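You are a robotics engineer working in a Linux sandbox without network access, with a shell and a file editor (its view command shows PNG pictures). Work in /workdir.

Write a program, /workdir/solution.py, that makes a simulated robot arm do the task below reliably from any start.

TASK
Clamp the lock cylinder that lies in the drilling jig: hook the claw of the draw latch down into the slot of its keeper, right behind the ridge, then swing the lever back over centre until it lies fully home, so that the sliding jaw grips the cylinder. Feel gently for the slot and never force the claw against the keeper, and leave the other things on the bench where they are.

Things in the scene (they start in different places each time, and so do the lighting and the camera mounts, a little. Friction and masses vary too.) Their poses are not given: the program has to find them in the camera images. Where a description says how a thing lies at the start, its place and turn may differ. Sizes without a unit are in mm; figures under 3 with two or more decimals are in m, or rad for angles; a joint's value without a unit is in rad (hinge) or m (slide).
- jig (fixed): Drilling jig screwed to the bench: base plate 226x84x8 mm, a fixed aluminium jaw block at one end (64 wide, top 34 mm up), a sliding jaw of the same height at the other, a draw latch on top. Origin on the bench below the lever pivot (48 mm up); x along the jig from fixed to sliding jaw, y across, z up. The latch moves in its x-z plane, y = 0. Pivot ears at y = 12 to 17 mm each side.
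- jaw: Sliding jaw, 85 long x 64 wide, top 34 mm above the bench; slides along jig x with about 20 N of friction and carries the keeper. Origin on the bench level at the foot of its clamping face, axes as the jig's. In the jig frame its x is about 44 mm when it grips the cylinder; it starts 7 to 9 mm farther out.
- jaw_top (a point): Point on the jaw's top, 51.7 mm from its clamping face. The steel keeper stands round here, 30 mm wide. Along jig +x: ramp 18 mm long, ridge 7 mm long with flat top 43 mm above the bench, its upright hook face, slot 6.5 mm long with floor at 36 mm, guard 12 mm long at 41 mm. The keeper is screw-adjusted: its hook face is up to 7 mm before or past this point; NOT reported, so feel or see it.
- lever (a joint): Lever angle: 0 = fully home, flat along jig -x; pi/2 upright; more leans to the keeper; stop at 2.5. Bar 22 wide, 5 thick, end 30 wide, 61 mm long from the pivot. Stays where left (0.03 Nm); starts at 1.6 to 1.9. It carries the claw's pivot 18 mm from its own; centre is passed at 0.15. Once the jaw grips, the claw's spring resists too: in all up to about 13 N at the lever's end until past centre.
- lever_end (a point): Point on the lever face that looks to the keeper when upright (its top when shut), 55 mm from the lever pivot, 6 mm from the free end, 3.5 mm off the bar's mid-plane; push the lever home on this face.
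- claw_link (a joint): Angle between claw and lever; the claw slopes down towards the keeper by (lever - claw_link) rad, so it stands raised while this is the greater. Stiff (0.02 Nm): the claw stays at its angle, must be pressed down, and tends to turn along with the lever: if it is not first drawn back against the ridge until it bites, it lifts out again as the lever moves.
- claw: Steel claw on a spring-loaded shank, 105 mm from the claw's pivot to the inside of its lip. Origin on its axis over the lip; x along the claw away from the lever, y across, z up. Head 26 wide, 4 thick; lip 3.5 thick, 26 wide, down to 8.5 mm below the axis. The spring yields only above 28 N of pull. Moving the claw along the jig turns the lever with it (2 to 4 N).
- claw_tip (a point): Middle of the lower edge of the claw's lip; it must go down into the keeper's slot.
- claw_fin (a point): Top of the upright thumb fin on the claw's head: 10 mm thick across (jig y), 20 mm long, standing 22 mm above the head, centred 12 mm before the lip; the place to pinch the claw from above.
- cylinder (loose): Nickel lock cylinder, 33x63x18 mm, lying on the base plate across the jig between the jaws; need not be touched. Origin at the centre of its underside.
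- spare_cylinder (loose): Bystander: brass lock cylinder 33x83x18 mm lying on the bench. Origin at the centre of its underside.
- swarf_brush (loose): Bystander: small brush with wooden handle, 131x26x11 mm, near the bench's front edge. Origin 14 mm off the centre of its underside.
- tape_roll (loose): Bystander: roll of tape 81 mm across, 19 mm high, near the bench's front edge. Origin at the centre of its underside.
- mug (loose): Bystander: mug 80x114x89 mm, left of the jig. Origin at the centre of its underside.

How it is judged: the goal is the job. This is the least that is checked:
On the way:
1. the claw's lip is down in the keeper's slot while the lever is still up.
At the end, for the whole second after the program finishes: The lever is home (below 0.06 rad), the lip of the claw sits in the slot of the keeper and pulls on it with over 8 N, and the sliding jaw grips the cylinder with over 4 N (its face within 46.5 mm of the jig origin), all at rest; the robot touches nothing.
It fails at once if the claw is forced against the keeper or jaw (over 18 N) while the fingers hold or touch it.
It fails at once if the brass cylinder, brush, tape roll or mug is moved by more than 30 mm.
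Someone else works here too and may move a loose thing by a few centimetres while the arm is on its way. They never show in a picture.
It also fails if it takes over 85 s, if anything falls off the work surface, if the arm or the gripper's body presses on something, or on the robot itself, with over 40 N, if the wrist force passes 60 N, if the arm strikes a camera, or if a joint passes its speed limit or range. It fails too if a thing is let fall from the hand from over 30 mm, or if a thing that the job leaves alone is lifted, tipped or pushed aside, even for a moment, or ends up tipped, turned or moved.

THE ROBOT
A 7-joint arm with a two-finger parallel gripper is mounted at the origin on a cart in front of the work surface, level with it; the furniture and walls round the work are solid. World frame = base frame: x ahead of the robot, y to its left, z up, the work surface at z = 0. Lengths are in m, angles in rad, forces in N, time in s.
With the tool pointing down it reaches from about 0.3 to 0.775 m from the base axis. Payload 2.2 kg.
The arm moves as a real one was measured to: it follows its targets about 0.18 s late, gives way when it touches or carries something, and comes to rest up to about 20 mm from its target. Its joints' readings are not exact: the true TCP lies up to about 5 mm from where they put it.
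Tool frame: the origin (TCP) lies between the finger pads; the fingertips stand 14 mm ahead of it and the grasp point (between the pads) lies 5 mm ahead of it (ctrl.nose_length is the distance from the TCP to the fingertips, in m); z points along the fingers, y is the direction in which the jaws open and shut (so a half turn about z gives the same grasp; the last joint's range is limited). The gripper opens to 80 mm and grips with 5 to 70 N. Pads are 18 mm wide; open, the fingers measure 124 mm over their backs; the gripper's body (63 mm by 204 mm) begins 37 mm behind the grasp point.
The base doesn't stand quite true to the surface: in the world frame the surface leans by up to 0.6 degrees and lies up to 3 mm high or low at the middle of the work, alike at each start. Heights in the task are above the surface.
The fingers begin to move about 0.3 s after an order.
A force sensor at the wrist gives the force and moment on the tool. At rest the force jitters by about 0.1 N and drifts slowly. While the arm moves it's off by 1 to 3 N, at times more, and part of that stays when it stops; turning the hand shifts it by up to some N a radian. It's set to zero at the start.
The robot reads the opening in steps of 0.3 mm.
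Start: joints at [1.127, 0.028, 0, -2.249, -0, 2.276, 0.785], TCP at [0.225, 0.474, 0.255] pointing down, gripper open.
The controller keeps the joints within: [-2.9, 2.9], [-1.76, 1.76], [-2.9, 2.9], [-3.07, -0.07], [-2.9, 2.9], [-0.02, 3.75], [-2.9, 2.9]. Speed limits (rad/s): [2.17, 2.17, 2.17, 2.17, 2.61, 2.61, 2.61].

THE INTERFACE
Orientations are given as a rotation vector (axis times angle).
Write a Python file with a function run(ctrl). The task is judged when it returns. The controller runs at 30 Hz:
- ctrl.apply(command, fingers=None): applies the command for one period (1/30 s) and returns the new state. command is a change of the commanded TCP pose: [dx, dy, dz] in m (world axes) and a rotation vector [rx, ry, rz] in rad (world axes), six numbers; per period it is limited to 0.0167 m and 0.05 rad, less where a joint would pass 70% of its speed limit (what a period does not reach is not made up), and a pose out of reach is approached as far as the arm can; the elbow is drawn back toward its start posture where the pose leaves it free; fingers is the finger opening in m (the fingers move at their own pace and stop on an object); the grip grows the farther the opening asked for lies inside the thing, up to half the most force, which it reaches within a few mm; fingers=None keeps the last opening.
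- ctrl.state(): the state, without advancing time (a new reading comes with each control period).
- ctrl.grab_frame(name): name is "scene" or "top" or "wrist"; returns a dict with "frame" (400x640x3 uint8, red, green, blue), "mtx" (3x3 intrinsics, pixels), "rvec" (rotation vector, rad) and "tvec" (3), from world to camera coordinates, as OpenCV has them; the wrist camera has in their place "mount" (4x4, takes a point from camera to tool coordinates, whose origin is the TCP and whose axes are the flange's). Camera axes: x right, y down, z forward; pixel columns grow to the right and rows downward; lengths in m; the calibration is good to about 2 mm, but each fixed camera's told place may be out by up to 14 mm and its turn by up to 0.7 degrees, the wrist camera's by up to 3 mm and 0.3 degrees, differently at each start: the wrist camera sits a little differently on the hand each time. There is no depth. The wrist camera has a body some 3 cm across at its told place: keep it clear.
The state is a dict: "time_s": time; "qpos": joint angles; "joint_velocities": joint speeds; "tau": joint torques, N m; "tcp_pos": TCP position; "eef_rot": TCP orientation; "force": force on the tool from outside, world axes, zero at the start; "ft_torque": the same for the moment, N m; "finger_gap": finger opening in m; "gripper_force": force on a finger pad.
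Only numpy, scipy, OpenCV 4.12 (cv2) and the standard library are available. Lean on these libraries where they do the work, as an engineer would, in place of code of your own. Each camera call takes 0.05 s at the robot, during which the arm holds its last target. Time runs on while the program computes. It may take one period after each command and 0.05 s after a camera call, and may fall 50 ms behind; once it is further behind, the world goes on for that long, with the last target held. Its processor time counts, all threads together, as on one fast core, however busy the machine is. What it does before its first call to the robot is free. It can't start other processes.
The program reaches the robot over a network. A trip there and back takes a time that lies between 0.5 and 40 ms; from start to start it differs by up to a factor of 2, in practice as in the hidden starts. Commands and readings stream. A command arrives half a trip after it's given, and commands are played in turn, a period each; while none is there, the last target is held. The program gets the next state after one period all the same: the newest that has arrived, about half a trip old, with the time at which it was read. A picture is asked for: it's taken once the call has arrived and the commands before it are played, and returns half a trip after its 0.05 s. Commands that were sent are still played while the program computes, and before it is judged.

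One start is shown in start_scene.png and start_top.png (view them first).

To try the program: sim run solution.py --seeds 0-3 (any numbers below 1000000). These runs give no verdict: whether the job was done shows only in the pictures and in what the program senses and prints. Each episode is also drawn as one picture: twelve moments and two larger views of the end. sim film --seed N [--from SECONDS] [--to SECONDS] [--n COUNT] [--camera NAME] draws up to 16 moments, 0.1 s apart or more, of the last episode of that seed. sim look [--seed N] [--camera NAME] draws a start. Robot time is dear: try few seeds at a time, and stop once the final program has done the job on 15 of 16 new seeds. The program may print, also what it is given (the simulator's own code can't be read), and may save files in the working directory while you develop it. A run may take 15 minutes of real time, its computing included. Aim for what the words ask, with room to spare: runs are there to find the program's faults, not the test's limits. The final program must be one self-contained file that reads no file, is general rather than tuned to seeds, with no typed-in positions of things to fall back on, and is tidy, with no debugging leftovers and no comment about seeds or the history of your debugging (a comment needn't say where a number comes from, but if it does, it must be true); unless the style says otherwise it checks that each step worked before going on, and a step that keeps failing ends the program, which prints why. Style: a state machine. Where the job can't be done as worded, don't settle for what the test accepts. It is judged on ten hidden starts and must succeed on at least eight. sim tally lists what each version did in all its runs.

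View /workdir/start_scene.png

View /workdir/start_top.png

```bash
cd /workdir; ls -la; sim --help; sim run --help; sim look --help; sim film --help; nproc; python3 -c "import matplotlib"
```

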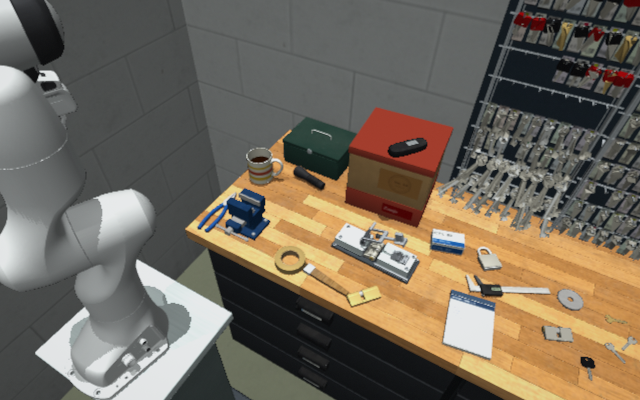

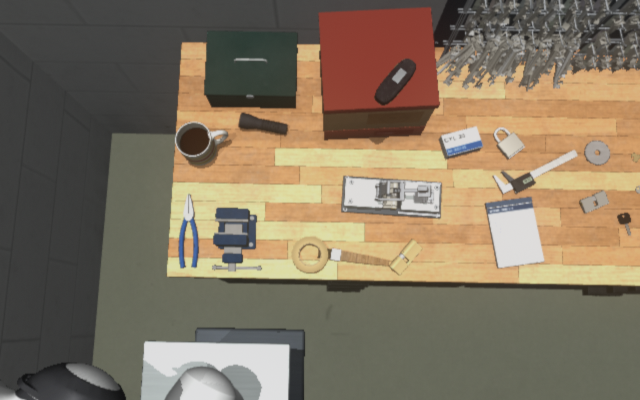

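```text
total 648
drwxr-xr-x  3 agent agent   4096 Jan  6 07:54 .
drwxr-xr-x 23 root  root    4096 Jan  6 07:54 ..
drwxr-xr-x  2 agent agent   4096 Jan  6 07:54 pics
-rw-r--r--  1 agent agent 361538 Jan  1  1970 start_scene.png
-rw-r--r--  1 agent agent 285146 Jan  1  1970 start_top.png
usage: sim [-h] {run,look,film,tally} ...

positional arguments:
  {run,look,film,tally}

options:
  -h, --help            show this help message and exit
usage: sim run [-h] [--seeds SEEDS] [--film] program

positional arguments:
  program

options:
  -h, --help     show this help message and exit
  --seeds SEEDS
  --film
usage: sim look [-h] [--seed SEED] [--camera CAMERA]

options:
  -h, --help       show this help message and exit
  --seed SEED
  --camera CAMERA
usage: sim film [-h] [--seed SEED] [--from START] [--to STOP] [--n N]
                [--camera CAMERA]

options:
  -h, --help       show this help message and exit
  --seed SEED
  --from START
  --to STOP
  --n N
  --camera CAMERA
4
Traceback (most recent call last):
  File "<string>", line 1, in <module>
    import matplotlib
ModuleNotFoundError: No module named 'matplotlib'
```

```bash
cd /workdir; for s in 0 1 2 3 4 5; do sim look --seed $s --camera top; done; sim look --seed 0 --camera wrist; sim look --seed 0; ls pics; sim tally
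```

```text
picture: /workdir/pics/look_1.png
picture: /workdir/pics/look_2.png
picture: /workdir/pics/look_3.png
picture: /workdir/pics/look_4.png
picture: /workdir/pics/look_5.png
picture: /workdir/pics/look_6.png
picture: /workdir/pics/look_7.png
picture: /workdir/pics/look_8.png
look_1.png
look_2.png
look_3.png
look_4.png
look_5.png
look_6.png
look_7.png
look_8.png
no runs yet
```

```bash
cd /workdir; python3 -c "
import cv2,numpy as np
I=[cv2.imread(f'pics/look_{i}.png') for i in range(1,9)]
print([i.shape for i in I])
I=[cv2.resize(i,(640,400)) for i in I]
cv2.imwrite('m.png',np.vstack([np.hstack(I[i:i+2]) for i in range(0,8,2)]))"
```

View /workdir/m.png

```text
[(400, 640, 3), (400, 640, 3), (400, 640, 3), (400, 640, 3), (400, 640, 3), (400, 640, 3), (400, 640, 3), (400, 640, 3)]
```

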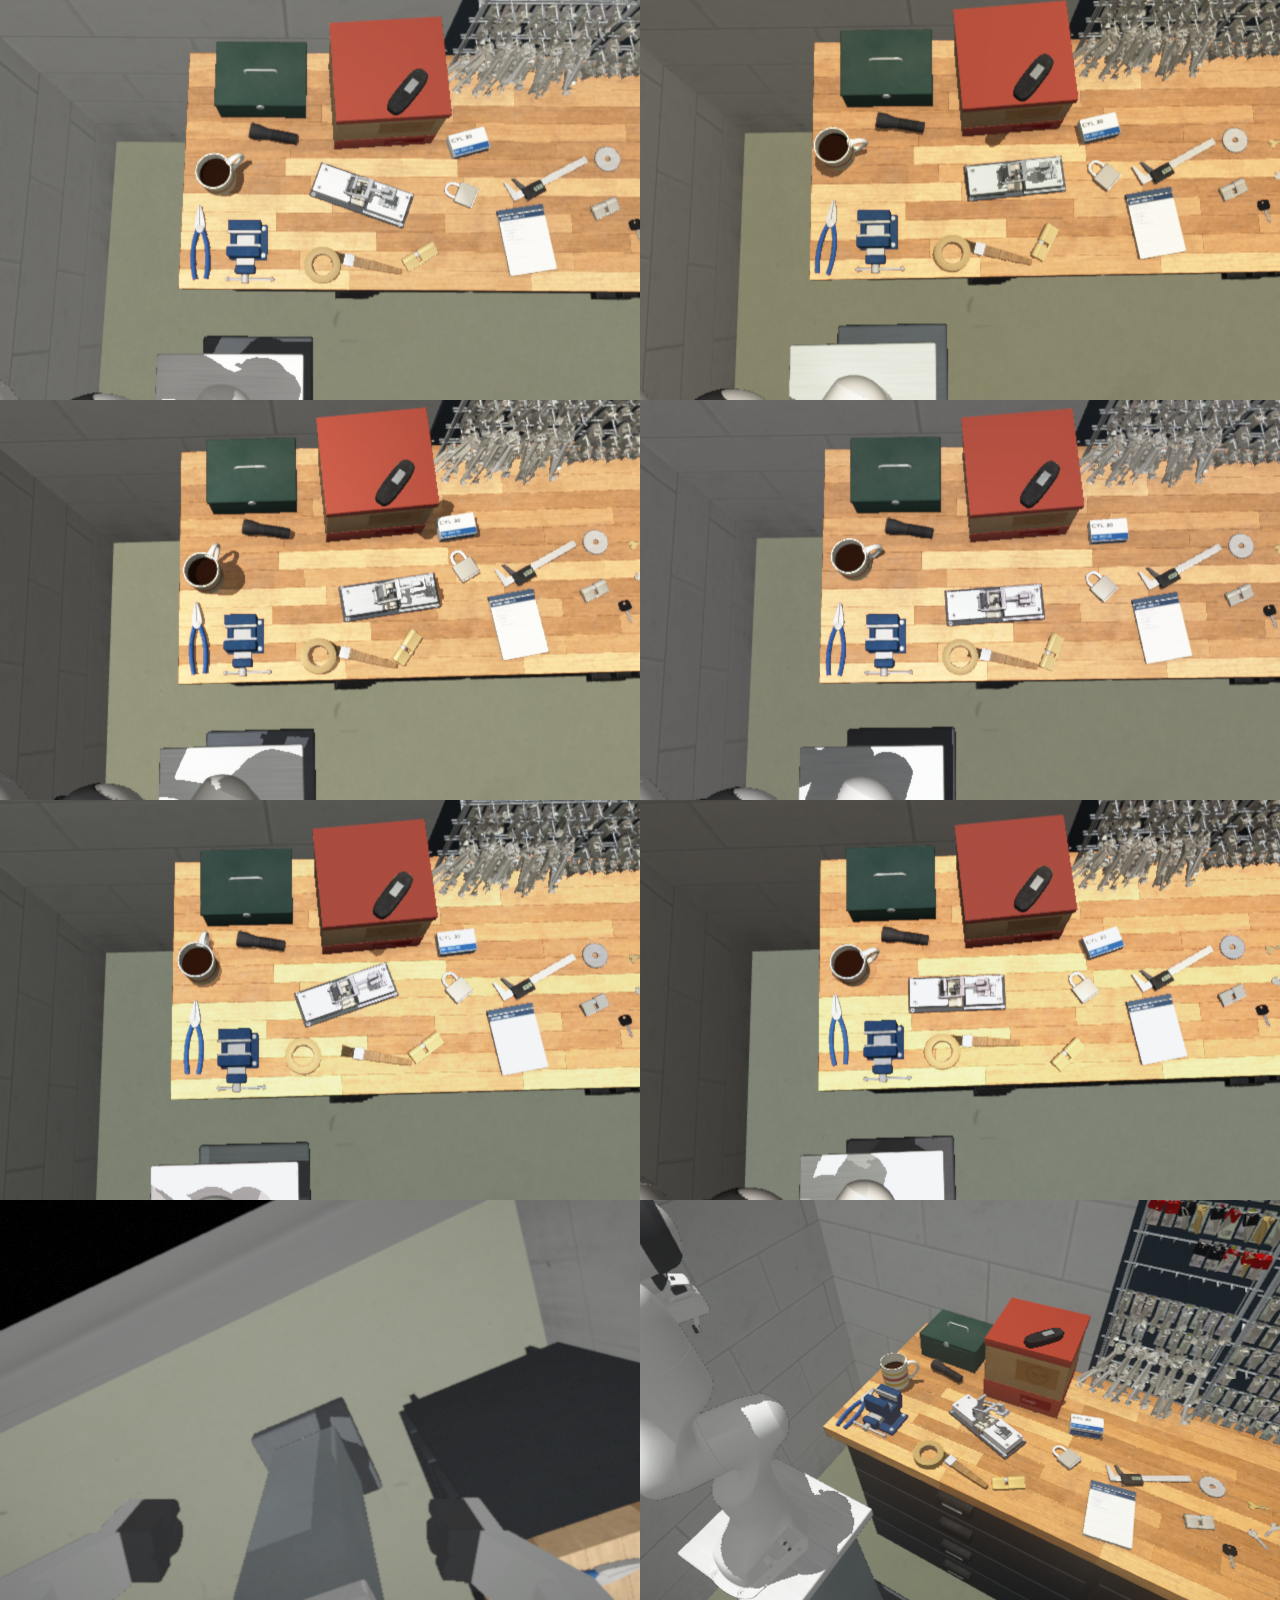

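```bash
cd /workdir; mkdir -p d; cat > e0.py <<'E'
import numpy as np, pickle
def run(ctrl):
    np.set_printoptions(precision=4,suppress=True)
    s=ctrl.state(); print(s); print(ctrl.nose_length, [a for a in dir(ctrl) if a[0]!='_'])
    F={n:ctrl.grab_frame(n) for n in('scene','top','wrist')}
    for n,f in F.items(): print(n,{k:v for k,v in f.items() if k!='frame'})
    pickle.dump(F,open('/workdir/d/e0.pkl','wb'))
E
sim run e0.py --seeds 0; ls d pics
```

```text
seed 0: ran (1.48 s)
  peaks (forces smoothed over 0.04 s; joint_speed as a share of its limit): {'wrist_N': 0.05, 'joint_speed': 0.0}
  printed:
    {'time_s': 0.0, 'qpos': array([ 1.1269,  0.0336,  0.0001, -2.2489, -0.    ,  2.2763,  0.7854]), 'joint_velocities': array([-0.0015, -0.0005, -0.0012,  0.0004,  0.0009,  0.0025,  0.    ]), 'tau': array([ -0.2876, -30.0181,  -0.2122,  21.4991,   0.4782,   2.4742,
             0.0288]), 'tcp_pos': array([0.2252, 0.4737, 0.2516]), 'eef_rot': array([ 2.6531,  1.6763, -0.0081]), 'force': array([0., 0., 0.]), 'ft_torque': array([-0.0035, -0.0023, -0.0053]), 'gripper_force': 0.0, 'finger_gap': 0.080388}
    0.0136 ['IKError', 'apply', 'grab_frame', 'nose_length', 'state']
    scene {'mtx': array([[408.5625,   0.    , 312.9678],
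           [  0.    , 408.5625, 204.1877],
           [  0.    ,   0.    ,   1.    ]]), 'rvec': array([ 2.0979, -1.2619,  0.4494]), 'tvec': array([-0.4056,  0.2983,  0.9613])}
    top {'mtx': array([[620.0341,   0.    , 315.617 ],
           [  0.    , 620.0341, 197.0386],
           [  0.    ,   0.    ,   1.    ]]), 'rvec': array([ 2.1241, -2.1304,  0.1951]), 'tvec': array([-0.1845,  0.4996,  1.333 ])}
    wrist {'mtx': array([[335.5482,   0.    , 323.8469],
           [  0.    , 335.5482, 199.3271],
           [  0.    ,   0.    ,   1.    ]]), 'mount': array([[-0.0006, -0.9459, -0.3245,  0.0696],
           [ 1.    , -0.0003, -0.001 ,  0.0081],
           [ 0.0009, -0.3245,  0.9459, -0.0789],
           [ 0.    ,  0.    ,  0.    ,  1.    ]])}
1 run
d:
e0.pkl

pics:
look_1.png
look_2.png
look_3.png
look_4.png
look_5.png
look_6.png
look_7.png
look_8.png
```

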